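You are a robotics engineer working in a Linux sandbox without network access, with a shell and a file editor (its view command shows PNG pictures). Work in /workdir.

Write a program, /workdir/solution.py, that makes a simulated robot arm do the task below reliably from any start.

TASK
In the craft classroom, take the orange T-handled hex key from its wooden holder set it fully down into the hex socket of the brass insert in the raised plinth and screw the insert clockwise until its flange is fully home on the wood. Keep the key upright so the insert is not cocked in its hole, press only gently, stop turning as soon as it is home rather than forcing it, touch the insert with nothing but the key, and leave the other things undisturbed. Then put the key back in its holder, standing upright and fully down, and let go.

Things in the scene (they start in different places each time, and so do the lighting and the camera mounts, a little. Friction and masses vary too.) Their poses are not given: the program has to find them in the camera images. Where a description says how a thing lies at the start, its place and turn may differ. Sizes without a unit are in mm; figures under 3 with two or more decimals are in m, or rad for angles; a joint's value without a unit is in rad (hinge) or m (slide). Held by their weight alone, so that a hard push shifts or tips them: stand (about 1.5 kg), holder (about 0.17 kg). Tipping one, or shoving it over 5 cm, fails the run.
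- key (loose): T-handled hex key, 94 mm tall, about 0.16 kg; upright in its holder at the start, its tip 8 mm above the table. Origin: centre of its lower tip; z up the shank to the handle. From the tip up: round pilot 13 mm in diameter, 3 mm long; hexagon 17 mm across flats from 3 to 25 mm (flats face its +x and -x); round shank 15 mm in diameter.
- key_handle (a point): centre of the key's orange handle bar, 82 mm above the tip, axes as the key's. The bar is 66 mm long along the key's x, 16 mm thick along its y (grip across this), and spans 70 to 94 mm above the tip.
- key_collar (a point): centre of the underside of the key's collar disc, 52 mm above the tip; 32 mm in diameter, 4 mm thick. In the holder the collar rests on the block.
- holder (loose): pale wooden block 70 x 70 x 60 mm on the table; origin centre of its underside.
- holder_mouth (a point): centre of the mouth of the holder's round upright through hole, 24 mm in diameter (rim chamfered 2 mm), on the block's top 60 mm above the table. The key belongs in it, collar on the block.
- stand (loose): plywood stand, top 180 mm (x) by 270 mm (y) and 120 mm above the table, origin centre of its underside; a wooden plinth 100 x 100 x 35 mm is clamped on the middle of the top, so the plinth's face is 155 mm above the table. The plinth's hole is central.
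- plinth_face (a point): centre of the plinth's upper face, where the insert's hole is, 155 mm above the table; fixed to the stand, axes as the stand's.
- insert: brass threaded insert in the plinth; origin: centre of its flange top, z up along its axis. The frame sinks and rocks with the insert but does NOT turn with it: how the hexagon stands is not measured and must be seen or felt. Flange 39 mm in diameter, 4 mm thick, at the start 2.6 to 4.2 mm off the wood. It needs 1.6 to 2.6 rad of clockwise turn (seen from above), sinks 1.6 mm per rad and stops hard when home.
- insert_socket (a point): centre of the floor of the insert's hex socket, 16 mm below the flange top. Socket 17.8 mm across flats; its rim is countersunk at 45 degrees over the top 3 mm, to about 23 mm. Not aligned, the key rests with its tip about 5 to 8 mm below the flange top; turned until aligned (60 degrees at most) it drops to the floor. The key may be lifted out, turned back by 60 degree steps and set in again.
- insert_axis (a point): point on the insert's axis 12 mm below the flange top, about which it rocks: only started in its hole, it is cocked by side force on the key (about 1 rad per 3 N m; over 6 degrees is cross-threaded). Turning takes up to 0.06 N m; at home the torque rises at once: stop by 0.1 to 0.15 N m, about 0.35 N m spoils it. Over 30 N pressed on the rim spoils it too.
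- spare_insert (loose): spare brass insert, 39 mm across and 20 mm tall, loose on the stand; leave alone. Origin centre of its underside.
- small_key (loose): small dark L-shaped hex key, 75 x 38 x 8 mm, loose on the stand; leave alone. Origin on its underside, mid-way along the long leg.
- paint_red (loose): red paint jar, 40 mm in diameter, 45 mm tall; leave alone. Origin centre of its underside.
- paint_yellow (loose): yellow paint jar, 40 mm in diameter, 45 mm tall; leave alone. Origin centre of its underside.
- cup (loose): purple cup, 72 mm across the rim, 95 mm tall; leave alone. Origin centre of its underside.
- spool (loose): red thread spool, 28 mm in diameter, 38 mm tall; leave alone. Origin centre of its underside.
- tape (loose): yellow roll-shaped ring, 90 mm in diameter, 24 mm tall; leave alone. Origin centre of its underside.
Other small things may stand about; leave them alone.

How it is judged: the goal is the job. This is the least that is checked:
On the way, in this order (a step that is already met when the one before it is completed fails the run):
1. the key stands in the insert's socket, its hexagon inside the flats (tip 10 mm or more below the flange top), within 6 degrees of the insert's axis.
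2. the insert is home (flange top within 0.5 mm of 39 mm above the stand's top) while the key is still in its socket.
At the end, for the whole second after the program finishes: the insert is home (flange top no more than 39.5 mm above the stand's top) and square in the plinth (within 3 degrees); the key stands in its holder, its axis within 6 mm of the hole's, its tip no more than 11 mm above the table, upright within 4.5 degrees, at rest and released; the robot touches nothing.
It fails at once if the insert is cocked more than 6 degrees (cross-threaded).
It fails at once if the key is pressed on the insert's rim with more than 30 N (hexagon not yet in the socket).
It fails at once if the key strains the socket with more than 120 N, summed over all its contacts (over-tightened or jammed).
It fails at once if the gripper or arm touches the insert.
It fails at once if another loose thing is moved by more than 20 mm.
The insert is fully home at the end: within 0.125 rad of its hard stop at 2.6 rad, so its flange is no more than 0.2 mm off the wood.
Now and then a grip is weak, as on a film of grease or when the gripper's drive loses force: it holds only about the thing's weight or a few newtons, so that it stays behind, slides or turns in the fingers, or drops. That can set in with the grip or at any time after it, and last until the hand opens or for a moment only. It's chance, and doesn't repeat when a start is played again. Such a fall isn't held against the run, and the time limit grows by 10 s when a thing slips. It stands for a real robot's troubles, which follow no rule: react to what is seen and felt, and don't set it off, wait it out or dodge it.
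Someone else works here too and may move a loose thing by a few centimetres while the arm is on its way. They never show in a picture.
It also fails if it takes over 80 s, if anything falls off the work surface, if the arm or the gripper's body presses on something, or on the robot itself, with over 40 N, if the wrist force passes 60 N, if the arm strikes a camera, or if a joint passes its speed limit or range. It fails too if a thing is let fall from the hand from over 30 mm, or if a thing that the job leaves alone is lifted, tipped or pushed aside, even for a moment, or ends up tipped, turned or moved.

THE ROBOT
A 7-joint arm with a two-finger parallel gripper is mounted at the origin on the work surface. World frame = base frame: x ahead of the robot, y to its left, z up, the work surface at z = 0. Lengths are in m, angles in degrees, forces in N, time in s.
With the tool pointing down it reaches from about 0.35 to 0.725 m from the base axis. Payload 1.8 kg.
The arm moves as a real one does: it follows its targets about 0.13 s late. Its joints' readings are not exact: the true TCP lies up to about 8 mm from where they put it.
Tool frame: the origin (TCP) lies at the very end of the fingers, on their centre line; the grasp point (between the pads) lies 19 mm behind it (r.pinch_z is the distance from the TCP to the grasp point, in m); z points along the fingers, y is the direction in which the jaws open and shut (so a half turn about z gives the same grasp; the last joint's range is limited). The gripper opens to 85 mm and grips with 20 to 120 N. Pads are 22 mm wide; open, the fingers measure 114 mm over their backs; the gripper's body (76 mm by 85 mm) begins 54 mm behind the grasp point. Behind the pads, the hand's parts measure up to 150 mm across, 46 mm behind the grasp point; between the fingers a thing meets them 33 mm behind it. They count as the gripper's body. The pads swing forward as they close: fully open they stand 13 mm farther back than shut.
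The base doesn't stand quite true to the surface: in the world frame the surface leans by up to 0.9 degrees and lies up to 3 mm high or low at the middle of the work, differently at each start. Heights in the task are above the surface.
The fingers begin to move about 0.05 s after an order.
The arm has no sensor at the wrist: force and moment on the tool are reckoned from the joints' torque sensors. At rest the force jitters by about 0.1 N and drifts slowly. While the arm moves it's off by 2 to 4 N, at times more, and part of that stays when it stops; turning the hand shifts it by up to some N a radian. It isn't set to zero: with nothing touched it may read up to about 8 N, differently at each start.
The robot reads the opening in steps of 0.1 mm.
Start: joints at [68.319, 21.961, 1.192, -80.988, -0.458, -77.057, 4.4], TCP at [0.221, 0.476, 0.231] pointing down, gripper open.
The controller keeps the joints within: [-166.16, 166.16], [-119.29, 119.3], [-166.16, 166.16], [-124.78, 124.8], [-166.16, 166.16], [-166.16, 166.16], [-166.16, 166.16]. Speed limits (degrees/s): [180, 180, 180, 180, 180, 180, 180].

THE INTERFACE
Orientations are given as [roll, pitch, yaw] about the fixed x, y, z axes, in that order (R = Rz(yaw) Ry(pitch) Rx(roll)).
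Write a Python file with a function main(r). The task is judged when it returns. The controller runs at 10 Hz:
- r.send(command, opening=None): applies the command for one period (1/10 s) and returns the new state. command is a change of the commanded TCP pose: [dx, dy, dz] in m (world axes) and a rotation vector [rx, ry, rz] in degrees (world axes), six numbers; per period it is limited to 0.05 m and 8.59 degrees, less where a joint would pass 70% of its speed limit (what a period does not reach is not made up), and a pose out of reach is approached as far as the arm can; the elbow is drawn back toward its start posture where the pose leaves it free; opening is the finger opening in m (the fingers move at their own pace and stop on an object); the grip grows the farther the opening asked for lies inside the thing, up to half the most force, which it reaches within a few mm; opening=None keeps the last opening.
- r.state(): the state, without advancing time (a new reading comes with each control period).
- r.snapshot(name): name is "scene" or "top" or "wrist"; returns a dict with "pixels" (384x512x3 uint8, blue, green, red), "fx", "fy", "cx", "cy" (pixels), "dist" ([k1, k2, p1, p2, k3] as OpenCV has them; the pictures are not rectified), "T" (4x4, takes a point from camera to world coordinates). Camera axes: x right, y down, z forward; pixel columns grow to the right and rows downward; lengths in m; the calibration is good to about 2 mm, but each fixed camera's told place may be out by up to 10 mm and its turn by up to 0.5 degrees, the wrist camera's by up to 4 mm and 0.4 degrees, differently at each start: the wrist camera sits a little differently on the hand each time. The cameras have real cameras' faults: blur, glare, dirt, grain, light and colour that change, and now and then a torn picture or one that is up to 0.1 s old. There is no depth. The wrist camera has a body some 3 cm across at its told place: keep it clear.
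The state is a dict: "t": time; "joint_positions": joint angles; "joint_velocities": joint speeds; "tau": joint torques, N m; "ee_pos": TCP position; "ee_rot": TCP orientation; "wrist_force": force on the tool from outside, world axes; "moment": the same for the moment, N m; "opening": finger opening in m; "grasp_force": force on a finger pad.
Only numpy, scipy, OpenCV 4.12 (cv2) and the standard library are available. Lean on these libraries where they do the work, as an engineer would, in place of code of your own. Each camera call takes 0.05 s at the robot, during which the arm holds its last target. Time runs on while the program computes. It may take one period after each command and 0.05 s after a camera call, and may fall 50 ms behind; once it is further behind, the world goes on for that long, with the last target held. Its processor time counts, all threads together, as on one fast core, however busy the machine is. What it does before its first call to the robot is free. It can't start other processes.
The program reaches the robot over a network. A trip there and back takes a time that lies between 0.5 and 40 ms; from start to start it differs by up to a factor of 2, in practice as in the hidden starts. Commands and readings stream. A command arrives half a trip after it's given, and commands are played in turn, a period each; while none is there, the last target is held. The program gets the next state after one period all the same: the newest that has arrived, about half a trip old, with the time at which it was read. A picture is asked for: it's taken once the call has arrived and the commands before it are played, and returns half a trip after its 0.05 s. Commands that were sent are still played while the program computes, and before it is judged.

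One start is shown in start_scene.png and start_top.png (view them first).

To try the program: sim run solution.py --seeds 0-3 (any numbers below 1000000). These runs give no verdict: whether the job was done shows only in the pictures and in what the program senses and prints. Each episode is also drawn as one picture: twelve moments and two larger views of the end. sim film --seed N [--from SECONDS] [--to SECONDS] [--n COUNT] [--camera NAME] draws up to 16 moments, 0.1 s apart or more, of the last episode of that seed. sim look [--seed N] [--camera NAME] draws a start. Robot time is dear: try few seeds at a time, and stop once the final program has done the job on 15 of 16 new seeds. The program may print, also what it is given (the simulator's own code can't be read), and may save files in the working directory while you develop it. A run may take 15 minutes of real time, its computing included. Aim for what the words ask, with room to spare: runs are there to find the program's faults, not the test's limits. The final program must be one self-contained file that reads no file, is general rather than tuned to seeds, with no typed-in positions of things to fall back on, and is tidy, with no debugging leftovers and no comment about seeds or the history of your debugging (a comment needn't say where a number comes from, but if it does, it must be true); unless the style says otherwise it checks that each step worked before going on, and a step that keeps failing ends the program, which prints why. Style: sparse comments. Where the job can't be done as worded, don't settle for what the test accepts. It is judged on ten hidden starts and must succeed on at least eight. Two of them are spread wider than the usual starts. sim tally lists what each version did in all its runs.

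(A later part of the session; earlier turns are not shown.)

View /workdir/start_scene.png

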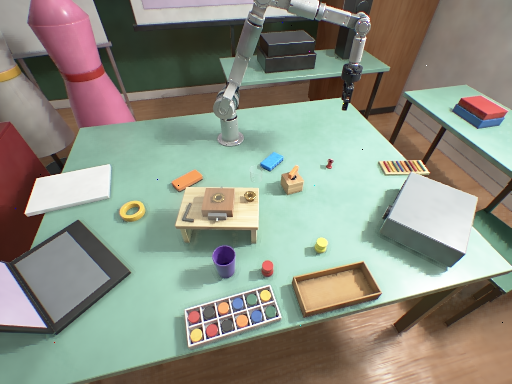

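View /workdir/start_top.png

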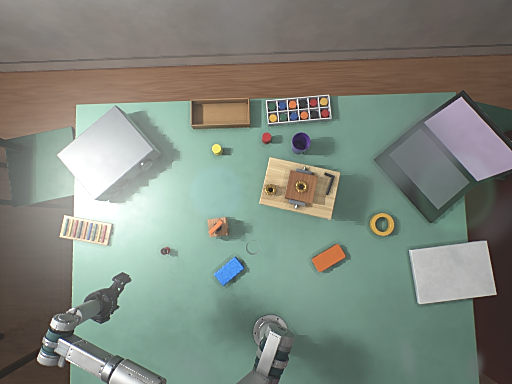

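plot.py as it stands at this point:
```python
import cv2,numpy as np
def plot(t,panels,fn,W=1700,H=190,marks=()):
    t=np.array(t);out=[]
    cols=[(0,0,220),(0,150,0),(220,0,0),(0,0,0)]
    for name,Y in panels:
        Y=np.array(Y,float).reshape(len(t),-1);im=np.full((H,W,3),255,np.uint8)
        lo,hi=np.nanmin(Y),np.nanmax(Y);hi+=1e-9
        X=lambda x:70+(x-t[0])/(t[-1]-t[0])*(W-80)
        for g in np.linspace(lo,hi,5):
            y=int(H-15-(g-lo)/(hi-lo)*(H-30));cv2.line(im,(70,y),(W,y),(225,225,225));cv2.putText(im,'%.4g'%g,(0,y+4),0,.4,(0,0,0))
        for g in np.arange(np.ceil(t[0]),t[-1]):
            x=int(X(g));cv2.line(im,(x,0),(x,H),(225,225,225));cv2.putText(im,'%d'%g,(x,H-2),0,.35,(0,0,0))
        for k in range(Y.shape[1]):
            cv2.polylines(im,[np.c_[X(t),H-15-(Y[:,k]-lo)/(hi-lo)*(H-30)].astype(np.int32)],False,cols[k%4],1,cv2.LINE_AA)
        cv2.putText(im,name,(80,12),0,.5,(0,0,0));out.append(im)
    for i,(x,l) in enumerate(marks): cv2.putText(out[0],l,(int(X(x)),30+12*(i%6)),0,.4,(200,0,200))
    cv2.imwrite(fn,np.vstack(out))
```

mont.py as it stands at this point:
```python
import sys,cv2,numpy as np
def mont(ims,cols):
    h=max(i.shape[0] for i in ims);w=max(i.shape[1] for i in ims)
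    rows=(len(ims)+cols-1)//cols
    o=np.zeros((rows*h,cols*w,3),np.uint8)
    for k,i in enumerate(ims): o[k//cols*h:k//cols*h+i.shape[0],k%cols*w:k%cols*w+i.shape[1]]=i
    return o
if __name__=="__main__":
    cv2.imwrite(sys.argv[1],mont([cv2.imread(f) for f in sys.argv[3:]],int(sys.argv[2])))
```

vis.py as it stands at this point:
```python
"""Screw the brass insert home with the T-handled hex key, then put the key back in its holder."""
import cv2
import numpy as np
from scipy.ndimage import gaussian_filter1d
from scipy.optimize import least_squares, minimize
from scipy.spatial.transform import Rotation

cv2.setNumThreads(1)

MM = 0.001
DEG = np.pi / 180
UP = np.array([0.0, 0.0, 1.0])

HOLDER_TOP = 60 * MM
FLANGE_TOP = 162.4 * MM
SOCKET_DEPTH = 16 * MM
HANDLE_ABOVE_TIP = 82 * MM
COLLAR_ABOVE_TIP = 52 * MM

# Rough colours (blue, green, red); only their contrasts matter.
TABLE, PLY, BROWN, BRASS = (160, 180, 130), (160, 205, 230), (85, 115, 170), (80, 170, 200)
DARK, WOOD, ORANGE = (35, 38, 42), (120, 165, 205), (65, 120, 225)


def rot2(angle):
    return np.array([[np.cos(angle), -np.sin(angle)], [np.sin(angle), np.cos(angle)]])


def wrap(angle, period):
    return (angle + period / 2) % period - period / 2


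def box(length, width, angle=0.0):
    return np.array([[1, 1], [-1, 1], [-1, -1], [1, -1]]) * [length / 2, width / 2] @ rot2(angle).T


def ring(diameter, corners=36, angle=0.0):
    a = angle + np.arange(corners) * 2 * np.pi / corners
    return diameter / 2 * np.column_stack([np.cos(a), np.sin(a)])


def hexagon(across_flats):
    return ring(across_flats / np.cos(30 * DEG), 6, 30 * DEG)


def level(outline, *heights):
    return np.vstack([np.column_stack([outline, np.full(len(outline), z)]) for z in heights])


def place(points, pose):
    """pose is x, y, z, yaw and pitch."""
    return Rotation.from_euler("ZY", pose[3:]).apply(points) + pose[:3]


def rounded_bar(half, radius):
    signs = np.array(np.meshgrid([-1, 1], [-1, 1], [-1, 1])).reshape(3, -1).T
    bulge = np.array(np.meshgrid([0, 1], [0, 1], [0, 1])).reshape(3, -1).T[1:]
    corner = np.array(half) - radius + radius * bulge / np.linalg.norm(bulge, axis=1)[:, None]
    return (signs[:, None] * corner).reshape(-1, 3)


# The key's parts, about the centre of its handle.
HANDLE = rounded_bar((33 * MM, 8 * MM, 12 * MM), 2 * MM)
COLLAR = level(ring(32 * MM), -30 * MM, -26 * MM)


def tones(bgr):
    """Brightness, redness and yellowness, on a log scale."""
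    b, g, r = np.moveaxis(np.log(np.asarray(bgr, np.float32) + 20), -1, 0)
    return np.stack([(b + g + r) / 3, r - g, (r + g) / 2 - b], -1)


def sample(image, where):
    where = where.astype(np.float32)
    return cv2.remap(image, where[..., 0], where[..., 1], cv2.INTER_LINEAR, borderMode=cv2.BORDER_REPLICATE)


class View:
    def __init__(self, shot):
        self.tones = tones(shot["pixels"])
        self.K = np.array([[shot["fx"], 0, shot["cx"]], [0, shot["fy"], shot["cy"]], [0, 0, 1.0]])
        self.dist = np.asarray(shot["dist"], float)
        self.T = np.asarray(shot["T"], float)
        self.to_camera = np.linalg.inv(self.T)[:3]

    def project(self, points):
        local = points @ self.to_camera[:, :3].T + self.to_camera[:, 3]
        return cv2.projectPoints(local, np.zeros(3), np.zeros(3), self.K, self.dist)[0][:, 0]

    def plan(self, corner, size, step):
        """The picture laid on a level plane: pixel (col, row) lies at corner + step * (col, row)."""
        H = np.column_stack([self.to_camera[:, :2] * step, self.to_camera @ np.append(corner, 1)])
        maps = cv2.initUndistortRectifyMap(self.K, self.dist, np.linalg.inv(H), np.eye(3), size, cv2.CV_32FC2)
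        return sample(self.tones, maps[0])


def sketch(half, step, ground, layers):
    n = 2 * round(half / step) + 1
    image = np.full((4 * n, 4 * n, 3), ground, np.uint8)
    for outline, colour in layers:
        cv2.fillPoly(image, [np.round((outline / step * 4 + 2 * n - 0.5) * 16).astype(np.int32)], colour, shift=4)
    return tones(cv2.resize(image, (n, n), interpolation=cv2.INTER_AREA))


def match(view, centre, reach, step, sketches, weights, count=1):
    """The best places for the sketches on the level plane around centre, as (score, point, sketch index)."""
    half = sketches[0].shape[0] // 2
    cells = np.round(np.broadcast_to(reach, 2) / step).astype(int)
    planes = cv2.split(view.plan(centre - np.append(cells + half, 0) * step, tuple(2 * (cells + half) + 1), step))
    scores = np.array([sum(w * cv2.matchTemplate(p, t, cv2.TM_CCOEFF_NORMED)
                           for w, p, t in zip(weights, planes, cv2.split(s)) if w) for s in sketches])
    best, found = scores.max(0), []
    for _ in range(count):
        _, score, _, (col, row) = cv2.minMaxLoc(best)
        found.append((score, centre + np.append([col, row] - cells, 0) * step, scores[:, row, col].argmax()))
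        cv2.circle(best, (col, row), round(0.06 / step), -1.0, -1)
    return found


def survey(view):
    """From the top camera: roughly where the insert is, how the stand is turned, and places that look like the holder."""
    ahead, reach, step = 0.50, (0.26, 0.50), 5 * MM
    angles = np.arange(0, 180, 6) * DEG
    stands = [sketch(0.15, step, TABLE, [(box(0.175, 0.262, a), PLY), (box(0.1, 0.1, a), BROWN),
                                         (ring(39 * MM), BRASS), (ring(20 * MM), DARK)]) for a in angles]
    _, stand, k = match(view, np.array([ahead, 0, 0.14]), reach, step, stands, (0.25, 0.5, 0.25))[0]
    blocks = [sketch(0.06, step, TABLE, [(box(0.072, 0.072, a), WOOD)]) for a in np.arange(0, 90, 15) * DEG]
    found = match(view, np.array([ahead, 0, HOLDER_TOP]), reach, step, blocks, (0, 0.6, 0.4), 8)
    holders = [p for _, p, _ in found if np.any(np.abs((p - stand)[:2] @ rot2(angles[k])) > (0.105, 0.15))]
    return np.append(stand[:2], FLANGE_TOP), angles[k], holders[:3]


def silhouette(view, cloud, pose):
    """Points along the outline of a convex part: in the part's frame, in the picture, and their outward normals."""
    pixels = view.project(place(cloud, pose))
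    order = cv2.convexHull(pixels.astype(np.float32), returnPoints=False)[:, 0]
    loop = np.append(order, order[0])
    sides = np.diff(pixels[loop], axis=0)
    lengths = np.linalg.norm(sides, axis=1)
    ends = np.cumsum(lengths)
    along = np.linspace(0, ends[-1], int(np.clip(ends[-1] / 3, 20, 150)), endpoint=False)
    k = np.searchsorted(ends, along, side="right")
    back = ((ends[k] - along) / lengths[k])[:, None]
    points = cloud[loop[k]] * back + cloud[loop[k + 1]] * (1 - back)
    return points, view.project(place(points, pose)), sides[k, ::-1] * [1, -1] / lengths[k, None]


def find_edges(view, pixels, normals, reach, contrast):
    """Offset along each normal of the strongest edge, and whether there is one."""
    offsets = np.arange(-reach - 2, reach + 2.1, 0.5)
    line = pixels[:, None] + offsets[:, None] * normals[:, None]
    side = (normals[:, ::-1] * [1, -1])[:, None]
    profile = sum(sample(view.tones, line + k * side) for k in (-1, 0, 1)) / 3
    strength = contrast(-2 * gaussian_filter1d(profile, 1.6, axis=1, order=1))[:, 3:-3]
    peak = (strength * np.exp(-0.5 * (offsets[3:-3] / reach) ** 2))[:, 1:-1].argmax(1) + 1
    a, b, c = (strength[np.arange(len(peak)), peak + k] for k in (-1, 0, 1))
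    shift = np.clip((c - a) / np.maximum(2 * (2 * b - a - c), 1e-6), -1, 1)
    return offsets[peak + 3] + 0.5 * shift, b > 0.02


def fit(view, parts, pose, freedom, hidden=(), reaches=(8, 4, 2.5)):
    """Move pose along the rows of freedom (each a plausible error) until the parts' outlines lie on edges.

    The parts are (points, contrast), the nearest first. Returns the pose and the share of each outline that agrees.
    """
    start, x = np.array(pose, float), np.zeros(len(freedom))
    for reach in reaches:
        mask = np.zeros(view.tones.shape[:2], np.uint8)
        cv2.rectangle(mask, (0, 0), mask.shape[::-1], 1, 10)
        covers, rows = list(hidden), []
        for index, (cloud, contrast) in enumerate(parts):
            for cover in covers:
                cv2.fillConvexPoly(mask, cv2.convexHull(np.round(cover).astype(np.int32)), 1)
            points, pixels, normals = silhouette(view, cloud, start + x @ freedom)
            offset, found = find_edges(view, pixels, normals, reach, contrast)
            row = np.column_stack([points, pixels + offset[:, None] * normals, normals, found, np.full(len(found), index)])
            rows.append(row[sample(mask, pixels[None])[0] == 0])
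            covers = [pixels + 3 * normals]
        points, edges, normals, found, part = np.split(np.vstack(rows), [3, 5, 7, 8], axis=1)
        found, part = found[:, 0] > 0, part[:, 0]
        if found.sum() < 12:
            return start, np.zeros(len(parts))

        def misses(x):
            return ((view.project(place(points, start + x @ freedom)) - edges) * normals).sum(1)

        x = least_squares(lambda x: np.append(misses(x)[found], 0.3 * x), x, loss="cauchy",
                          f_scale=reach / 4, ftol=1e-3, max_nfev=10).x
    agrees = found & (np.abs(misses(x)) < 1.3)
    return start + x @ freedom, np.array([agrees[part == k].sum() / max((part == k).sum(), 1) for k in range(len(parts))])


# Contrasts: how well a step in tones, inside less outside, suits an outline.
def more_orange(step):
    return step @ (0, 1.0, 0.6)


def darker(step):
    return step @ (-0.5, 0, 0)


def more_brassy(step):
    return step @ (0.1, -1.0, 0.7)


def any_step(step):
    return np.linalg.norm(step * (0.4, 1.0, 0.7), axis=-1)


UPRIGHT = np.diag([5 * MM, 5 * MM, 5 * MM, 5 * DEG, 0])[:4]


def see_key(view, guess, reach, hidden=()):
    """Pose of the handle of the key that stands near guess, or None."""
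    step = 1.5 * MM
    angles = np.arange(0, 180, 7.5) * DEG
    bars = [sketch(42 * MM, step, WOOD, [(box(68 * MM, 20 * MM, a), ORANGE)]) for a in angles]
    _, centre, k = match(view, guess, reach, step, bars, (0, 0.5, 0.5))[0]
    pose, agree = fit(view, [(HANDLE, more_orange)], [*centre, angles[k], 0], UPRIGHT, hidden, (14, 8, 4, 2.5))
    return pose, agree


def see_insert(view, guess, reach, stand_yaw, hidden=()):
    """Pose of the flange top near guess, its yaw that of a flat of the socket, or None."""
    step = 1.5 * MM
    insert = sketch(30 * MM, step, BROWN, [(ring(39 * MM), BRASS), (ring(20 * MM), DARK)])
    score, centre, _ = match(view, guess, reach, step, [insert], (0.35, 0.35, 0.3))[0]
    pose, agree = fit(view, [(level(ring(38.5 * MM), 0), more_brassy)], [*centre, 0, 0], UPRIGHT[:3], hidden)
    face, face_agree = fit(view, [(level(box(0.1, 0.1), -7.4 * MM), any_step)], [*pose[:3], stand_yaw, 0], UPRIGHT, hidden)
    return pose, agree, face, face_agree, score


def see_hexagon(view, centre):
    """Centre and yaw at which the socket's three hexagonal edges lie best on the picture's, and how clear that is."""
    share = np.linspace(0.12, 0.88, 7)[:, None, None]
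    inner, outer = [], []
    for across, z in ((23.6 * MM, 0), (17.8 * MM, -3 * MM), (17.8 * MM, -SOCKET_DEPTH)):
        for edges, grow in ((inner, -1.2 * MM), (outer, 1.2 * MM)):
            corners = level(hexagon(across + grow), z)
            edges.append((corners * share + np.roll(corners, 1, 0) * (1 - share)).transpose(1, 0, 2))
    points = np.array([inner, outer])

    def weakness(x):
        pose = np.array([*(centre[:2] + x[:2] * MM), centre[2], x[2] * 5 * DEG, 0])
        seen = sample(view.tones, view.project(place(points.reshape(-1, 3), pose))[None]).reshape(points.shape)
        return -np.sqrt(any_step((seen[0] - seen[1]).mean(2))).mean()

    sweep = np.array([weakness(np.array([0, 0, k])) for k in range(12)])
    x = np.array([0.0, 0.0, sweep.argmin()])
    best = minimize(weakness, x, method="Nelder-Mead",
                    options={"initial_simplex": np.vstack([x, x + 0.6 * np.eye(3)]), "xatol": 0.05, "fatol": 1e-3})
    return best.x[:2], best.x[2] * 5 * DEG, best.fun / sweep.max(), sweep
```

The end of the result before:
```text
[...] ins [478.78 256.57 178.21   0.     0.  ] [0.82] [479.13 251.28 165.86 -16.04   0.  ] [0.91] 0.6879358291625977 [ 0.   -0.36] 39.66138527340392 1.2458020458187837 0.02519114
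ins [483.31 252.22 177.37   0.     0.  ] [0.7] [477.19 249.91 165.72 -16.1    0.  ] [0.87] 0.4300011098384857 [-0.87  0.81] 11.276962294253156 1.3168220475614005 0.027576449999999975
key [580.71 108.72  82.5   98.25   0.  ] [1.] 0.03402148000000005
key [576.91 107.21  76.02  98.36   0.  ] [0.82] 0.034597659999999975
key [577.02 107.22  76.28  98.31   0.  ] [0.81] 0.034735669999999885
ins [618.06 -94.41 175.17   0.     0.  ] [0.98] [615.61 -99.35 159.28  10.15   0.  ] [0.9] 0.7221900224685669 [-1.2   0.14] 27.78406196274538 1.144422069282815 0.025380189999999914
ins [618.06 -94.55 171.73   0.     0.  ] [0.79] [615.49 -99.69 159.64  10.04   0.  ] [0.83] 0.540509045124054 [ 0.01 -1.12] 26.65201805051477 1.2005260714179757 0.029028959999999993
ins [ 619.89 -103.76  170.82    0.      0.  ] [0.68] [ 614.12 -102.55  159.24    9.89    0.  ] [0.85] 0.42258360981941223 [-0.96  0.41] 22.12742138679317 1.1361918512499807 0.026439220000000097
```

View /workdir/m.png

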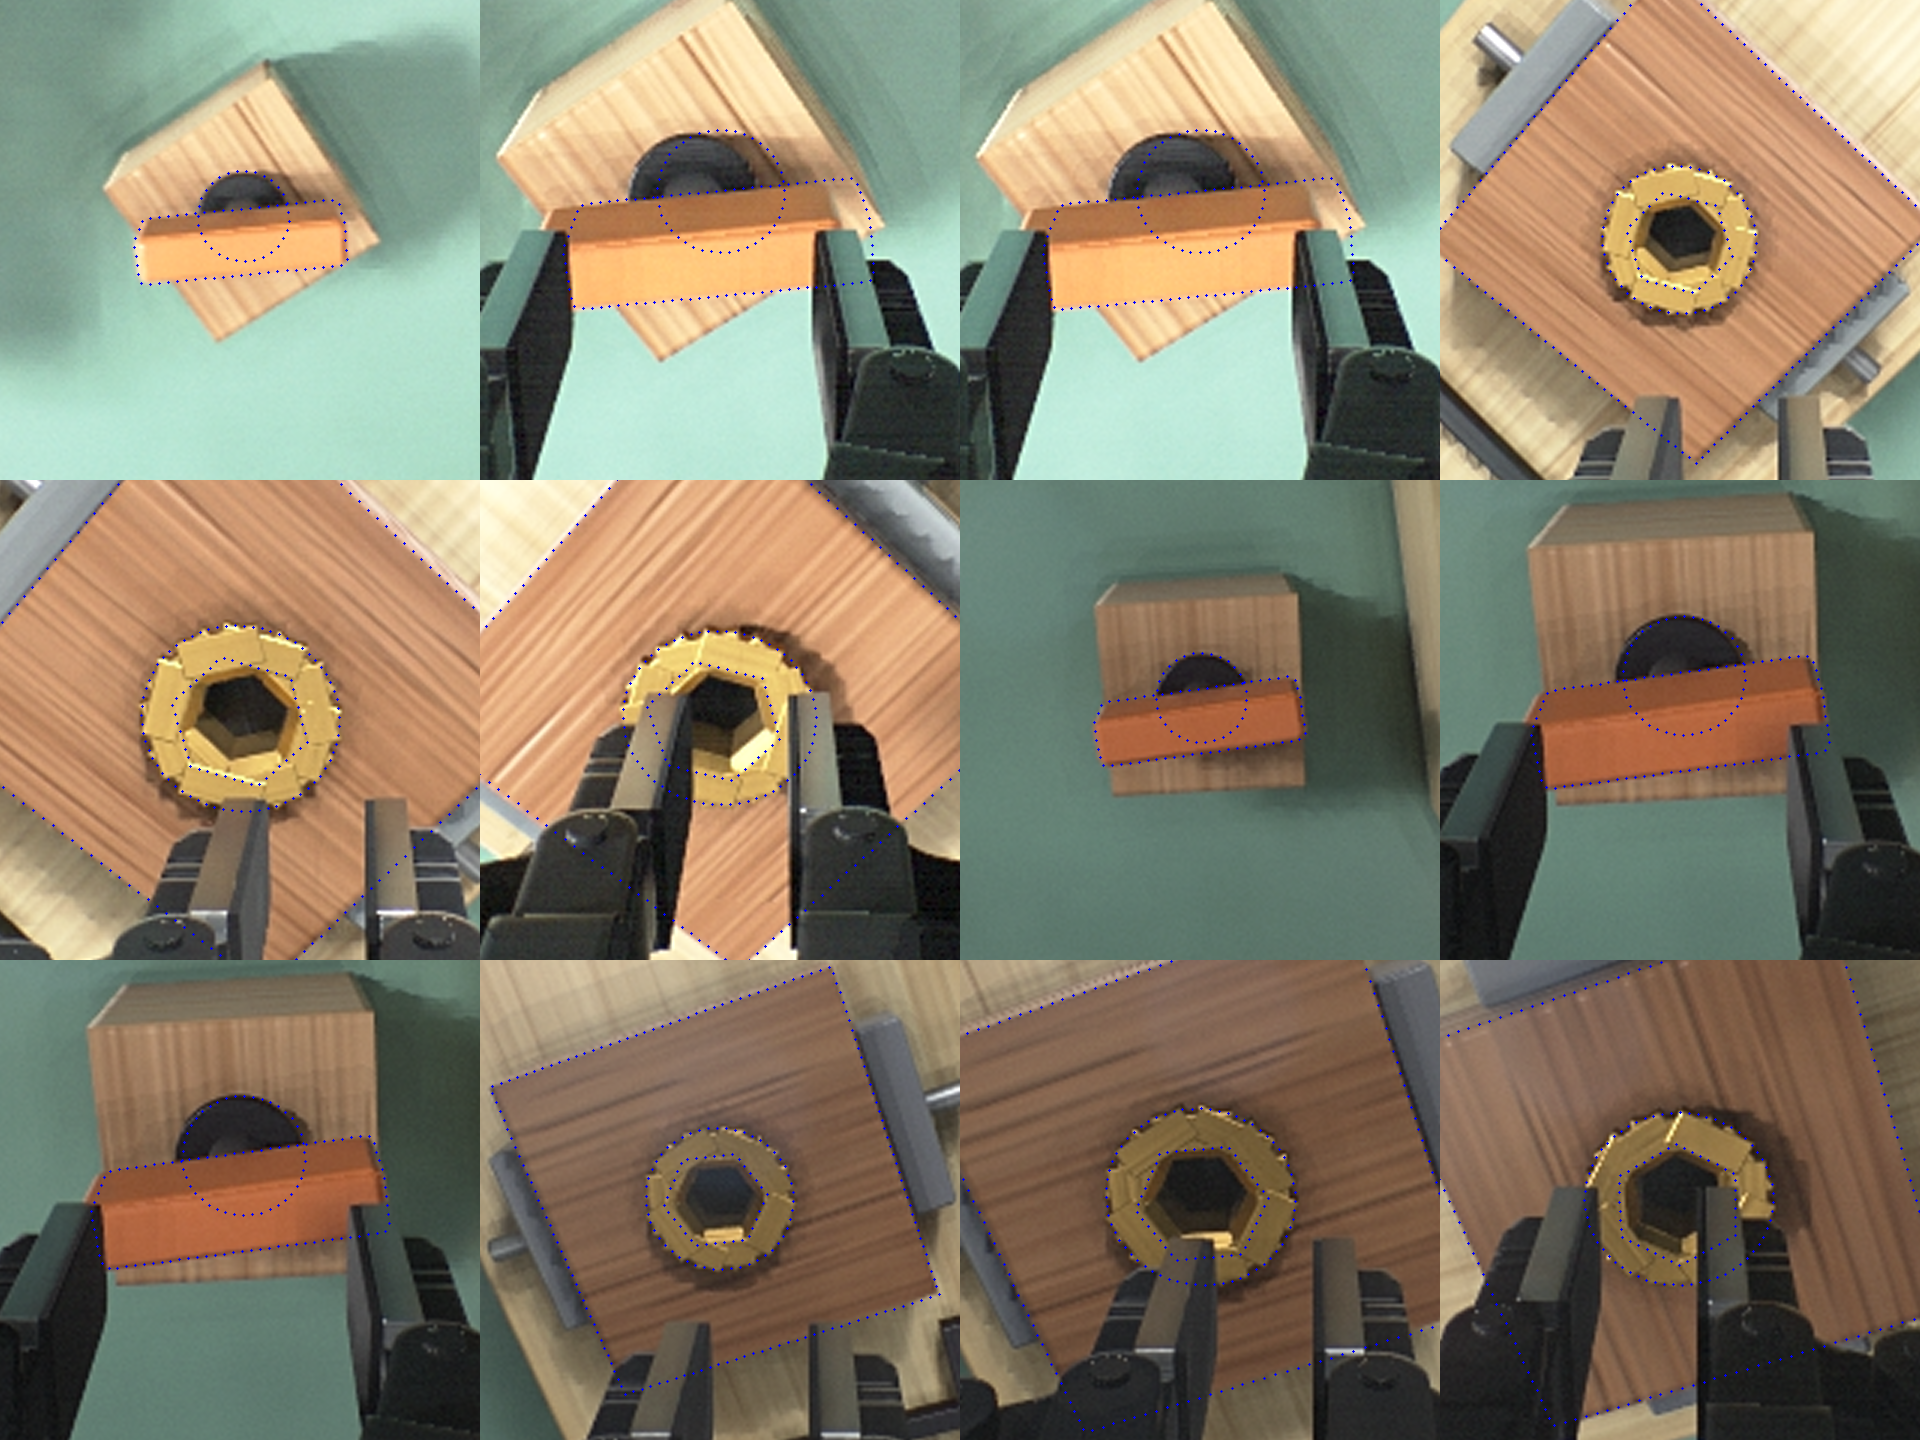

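```bash
cd /workdir; sed -i 's/ring(38.5 \* MM), 0/ring(41.3 * MM), 0/' vis.py; cat > arm.py <<'E'


class Trouble(Exception):
    pass


class Arm:
    """Keeps the commanded pose (the tool always points down) and reads the forces."""

    def __init__(self, robot):
        self.robot = robot
        self.free_readings = []
        self.lever = np.zeros(3)
        self.pos, self.yaw = np.zeros(3), 0.0
        self.state = robot.state()

    @property
    def tcp(self):
        return np.array(self.state["ee_pos"])

    @property
    def rotation(self):
        return Rotation.from_euler("xyz", self.state["ee_rot"], degrees=True)

    def wrench(self):
        return self.rotation.inv().apply([self.state["wrist_force"], self.state["moment"]])

    def step(self, shift=(0, 0, 0), turn=0.0, opening=None):
        self.state = self.robot.send([*shift, 0, 0, turn / DEG], opening)
        self.pos, self.yaw = self.pos + shift, self.yaw + turn

    def wait(self, periods, opening=None):
        for _ in range(periods):
            self.step(opening=opening)

    def sync(self):
        self.wait(8)
        self.pos = self.tcp
        self.yaw += wrap(self.state["ee_rot"][2] * DEG - self.yaw, 2 * np.pi)

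    def move(self, pos, yaw=None, speed=0.4, opening=None):
        shift, turn = pos - self.pos, 0.0 if yaw is None else yaw - self.yaw
        wrist_turn = turn - bearing(pos) + bearing(self.pos)
        cruise = max(np.linalg.norm(shift) / speed, abs(turn) / (80 * DEG), abs(wrist_turn) / (90 * DEG))
        ramp = np.hanning(int(np.clip(10 * cruise, 2, 5)) + 2)[1:-1]
        shares = np.convolve(np.ones(int(10 * cruise) + 1), ramp)
        for share in shares / shares.sum():
            self.step(share * shift, share * turn, opening)
            self.free_readings.append(self.wrench())

    def settle(self, tolerance=1 * MM):
        for _ in range(15):
            before = self.tcp
            self.step()
            if np.linalg.norm(self.tcp - self.pos) < tolerance and np.linalg.norm(self.tcp - before) < tolerance / 3:
                return


def bearing(pos):
    return np.arctan2(pos[1], pos[0])


class Chart:
    """Places of things and the wrist camera's mounting error, estimated together from all sightings."""

    def __init__(self):
        self.sightings, self.heights, self.current = [], [], {}
        self.solution = np.zeros(6)

    def add(self, name, height, view, point, range_error):
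        R, ray = view.T[:3, :3], point - view.T[:3, 3]
        mount = np.hstack([R, np.cross(R.T, ray).T])
        distance = np.linalg.norm(ray)
        along = np.outer(ray, ray) / distance ** 2
        across = np.eye(3) - along
        if name not in self.current:
            self.current[name] = len(self.heights)
            self.heights.append(height)
        weight = (across / 0.002 + along / range_error) / distance
        self.sightings.append((self.current[name], point, mount, weight))
        unknowns = np.eye(6 + 3 * len(self.heights))
        A = [unknowns[:3] / (2.5 * MM), unknowns[3:6] / (0.25 * DEG), unknowns[8::3] / (6 * MM)]
        b = [np.zeros(6), np.array(self.heights) / (6 * MM)]
        for k, point, mount, weight in self.sightings:
            A.append(weight @ (unknowns[6 + 3 * k:9 + 3 * k] - mount @ unknowns[:6]))
            b.append(weight @ point)
        self.solution = np.linalg.lstsq(np.vstack(A), np.concatenate(b), rcond=None)[0]
        print(name,point*1e3,self.where(name)*1e3,self.solution[:3]*1e3,self.solution[3:6]/DEG)
        return self.where(name)

    def where(self, name):
        return self.solution[6:].reshape(-1, 3)[self.current[name]]
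E
cat > exp.py <<'E'

def main(r):
    arm=Arm(r);ch=Chart()
    ins,syaw,holders=survey(View(r.snapshot('top')))
    arm.sync()
    look=lambda:View(r.snapshot('wrist'))
    back=lambda yaw,d:-d*np.array([np.cos(yaw),np.sin(yaw),0])
    key=np.append(holders[0][:2],.09)
    def lk(key,reach):
        arm.settle(2*MM);v=look();p,a=see_key(v,key,reach);print(p[3]/DEG,a);return ch.add('key',.09,v,p[:3],.05),p[3]
    y=bearing(key)-90*DEG
    arm.move(np.append(key[:2],.2)+back(y,.03),y)
    key,ky=lk(key,.06)
    y=bearing(key)+65*DEG;y+=wrap(ky-y,np.pi)
    arm.move(key+UP*.11+back(y,.07),y);key,ky=lk(key,.03)
    arm.move(key+UP*.11,y,opening=.032);key,ky=lk(key,.03)
    arm.move(key+UP*.03,y);key,ky=lk(key,.03);y+=wrap(ky-y,np.pi)
    arm.move(key-UP*.019,y,speed=.1);arm.settle();look()
    for o in (.018,.018,.018,.017,.017,.016,.016,.0155,.0155,.015,.015,.014,.014,.012,.012,0,0,0):arm.step(opening=o)
    look();tip=arm.tcp[2]-(key[2]-.082)
    arm.move(np.append(key[:2],.255),speed=.2);arm.settle(2*MM);look()
    arm.move(arm.pos+back(y,.05));arm.settle(2*MM);look()
    def li(ins):
        arm.settle(2*MM);v=look();p,a,fp,fa,sc=see_insert(v,ins,.04,syaw)
        c=v.T[:3,3];q=c+(p[:3]-c)*(fp[2]-c[2])/(p[2]-c[2])
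        dx,hy,cl,_=see_hexagon(v,q);print(p*1e3,a,fp*1e3,fa,sc,dx,hy/DEG,cl)
        return ch.add('ins',FLANGE_TOP,v,q,.007),hy
    y=bearing(ins)+60*DEG
    arm.move(np.append(ins[:2],.255)+back(y,.075),y);ins,hy=li(ins)
    y+=wrap(hy-y,60*DEG)
    arm.move(ins+UP*(tip+.015)+back(y,.04),y);ins,hy=li(ins)
    y+=wrap(hy-y,60*DEG)
    arm.move(ins+UP*(tip+.008),y);arm.settle();look()
    f0=arm.state['wrist_force'][2]
    for i in range(45):
        arm.step(-UP*.0007)
        if arm.state['wrist_force'][2]-f0>5:break
    arm.wait(8);look()
    depth=ins[2]-arm.tcp[2]+tip;print('depth',depth)
    if depth<.011:return
    W=np.diff(arm.free_readings,axis=0)
    lever=least_squares(lambda l:(np.cross(l,W[:,0])-W[:,1]).ravel(),np.zeros(3),loss='soft_l1',f_scale=.02).x;print('lever',lever)
    def tq():
        F,M=arm.wrench();return (M-np.cross(lever,F))[2]
    arm.wait(6,.0175);look()
    t0=np.mean([(arm.step(),tq())[1] for i in range(6)])
    for i in range(40):
        arm.step(turn=-2*DEG)
    look()
    for i in range(180):
        arm.step(turn=-.5*DEG)
        if abs(tq()-t0)>.15 or arm.state['grasp_force']>8:break
    arm.wait(6);look();print('turned',(y-arm.yaw)/DEG)
    arm.move(arm.pos,arm.yaw+6*DEG);arm.wait(4);look()
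    arm.wait(5,0);look()
    arm.move(arm.pos+UP*.04,speed=.04);look()
    arm.move(arm.pos+back(arm.yaw,.05));li(ins)
    y=bearing(key)
    arm.move(np.append(key[:2],.255)+back(y,.05),y);arm.settle(2*MM);look()
    arm.move(np.append(key[:2],.255));arm.move(np.append(key[:2],.145),speed=.2);arm.settle(2*MM);look()
E
cat > wrapper.py <<'E'

_main=main
def main(r):
    import pickle,sys,time
    np.set_printoptions(precision=3,suppress=True,linewidth=200)
    log=[];shots=[]
    def who():
        f=sys._getframe(2);n=[]
        while f and f.f_code.co_name!='main': n.append(f.f_code.co_name);f=f.f_back
        return '/'.join(n[::-1])
    class R:
        pinch_z=r.pinch_z
        def state(s): return r.state()
        def send(s,c,opening=None):
            st=r.send(c,opening);log.append(dict(st,cmd=np.array(c,float),o=opening,lab=who()));return st
        def snapshot(s,n):
            d=r.snapshot(n);shots.append(dict(d,name=n,s=r.state(),lab=who()));return d
    try: _main(R())
    finally:
        tag="%08x"%(hash(tuple(np.array(shots[0]['T']).ravel()))&0xffffffff);print('TAG',tag)
        pickle.dump(dict(log=log,shots=shots,fits=FITS),open('d/run_%s.pk'%tag,'wb'))
FITS=[]
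_fit=fit
def fit(view,parts,pose,*a,**k):
    out=_fit(view,parts,pose,*a,**k);FITS.append(dict(T=view.T,clouds=[p[0] for p in parts],start=pose,pose=out[0],agree=out[1],sig=float(view.tones[::16,::16].sum())));return out
E
cat > show.py <<'E'
import pickle,sys
from plot import *
from vis import *
from mont import mont
d=pickle.load(open('d/run_%s.pk'%sys.argv[1],'rb'));L=d['log']
g=lambda k:np.array([l[k] for l in L])
R=Rotation.from_euler('xyz',g('ee_rot'),degrees=True);F=R.inv().apply(g('wrist_force'));M=R.inv().apply(g('moment'))
dF,dM=np.diff(F[:100],axis=0),np.diff(M[:100],axis=0)
lever=least_squares(lambda l:(np.cross(l,dF)-dM).ravel(),np.zeros(3),loss='soft_l1',f_scale=.02).x
res=M-np.cross(lever,F);res-=np.median(res[:100],0);print('lever',lever)
C=np.cumsum(g('cmd'),0);e=g('ee_pos')-C[:,:3];e-=e[7]
yaw=np.degrees(np.unwrap(np.radians(g('ee_rot')[:,2])));ye=yaw-C[:,5];ye-=ye[7]
t=g('t');a,b=(float(sys.argv[2]),float(sys.argv[3])) if len(sys.argv)>2 else (0,999);m=(t>=a)&(t<=b)
marks=[(L[i]['t'],'/'.join(L[i]['lab'].split('/')[-3:-1])) for i in range(1,len(L)) if m[i] and L[i]['lab']!=L[i-1]['lab']]
P=[('z',g('ee_pos')[:,2]*1e3),('poserr',np.clip(e*1e3,-4,4)),('yaw',yaw),('yawerr',np.clip(ye,-3,3)),('F',g('wrist_force')),('Mxy res',res[:,:2]),('Mz res',res[:,2]),('open',np.clip(g('opening')*1e3,13,22)),('grasp',g('grasp_force')),('grasp',np.clip(g('grasp_force'),0,15))]
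plot(t[m],[(n,y[m]) for n,y in P],'pl0.png',H=165,marks=marks)
ims=[]
for s in d['shots']:
    if s['name']=='wrist' and a<=s['s']['t']<=b:
        im=s['pixels'][:,64:448].copy();cv2.putText(im,'%.1f %s'%(s['s']['t'],s['lab'][-45:]),(2,14),0,.45,(255,0,255));ims.append(im)
if ims:cv2.imwrite('m.png',mont(ims,5))
E
cat vis.py arm.py exp.py wrapper.py > dev.py; sim run dev.py --seeds 0; python3 show.py 22d4e767
```

View /workdir/m.png

View /workdir/pl0.png

```text
seed 0: ran (33.34 s, 0.12 s of it while the program computed)
  peaks (forces smoothed over 0.04 s; joint_speed as a share of its limit): {'wrist_N': 6.68, 'joint_speed': 0.44}
  printed:
    94.63189380512445 [1.]
    key [452.946 -61.045  86.615] [452.897 -61.549  89.43 ] [ 0.     0.029 -0.095] [-0.001  0.     0.   ]
    94.65811846814233 [0.971]
    key [454.143 -66.963  79.755] [453.478 -64.136  88.946] [-0.772 -1.926 -0.781] [ 0.096 -0.037 -0.004]
    94.85809107630153 [0.898]
    key [454.381 -70.445  79.69 ] [453.549 -64.439  91.231] [-0.85  -1.846 -0.342] [ 0.096 -0.039 -0.006]
    94.844932344125 [0.904]
    key [454.836 -71.329  81.59 ] [453.666 -64.515  91.762] [-1.309 -2.093 -0.304] [0.034 0.029 0.06 ]
    [478.086 251.026 165.052   0.      0.   ] [0.967] [ 477.884  250.81   166.301 2859.55     0.   ] [1.] 0.8113605380058289 [-0.43  -0.022] 11.616390409739154 1.1273264117649442
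    ins [478.231 251.01  166.301] [477.229 253.327 165.3  ] [-1.316 -2.211  0.113] [0.035 0.031 0.061]
    [477.906 250.606 165.846   0.      0.   ] [0.931] [ 477.613  250.446  165.957 2859.911    0.   ] [0.933] 0.789442241191864 [-0.16  -0.179] 10.803253256580664 1.1423456923788085
    ins [477.918 250.621 165.957] [477.393 253.18  165.295] [-1.323 -2.155  0.15 ] [0.038 0.029 0.077]
    depth 0.0024573017909224615
    TAG 22d4e767
seed 0 drawn, picture: /workdir/pics/film_5_0.png
1 run
lever [ 0.01723655 -0.04206976  0.15677605]
```

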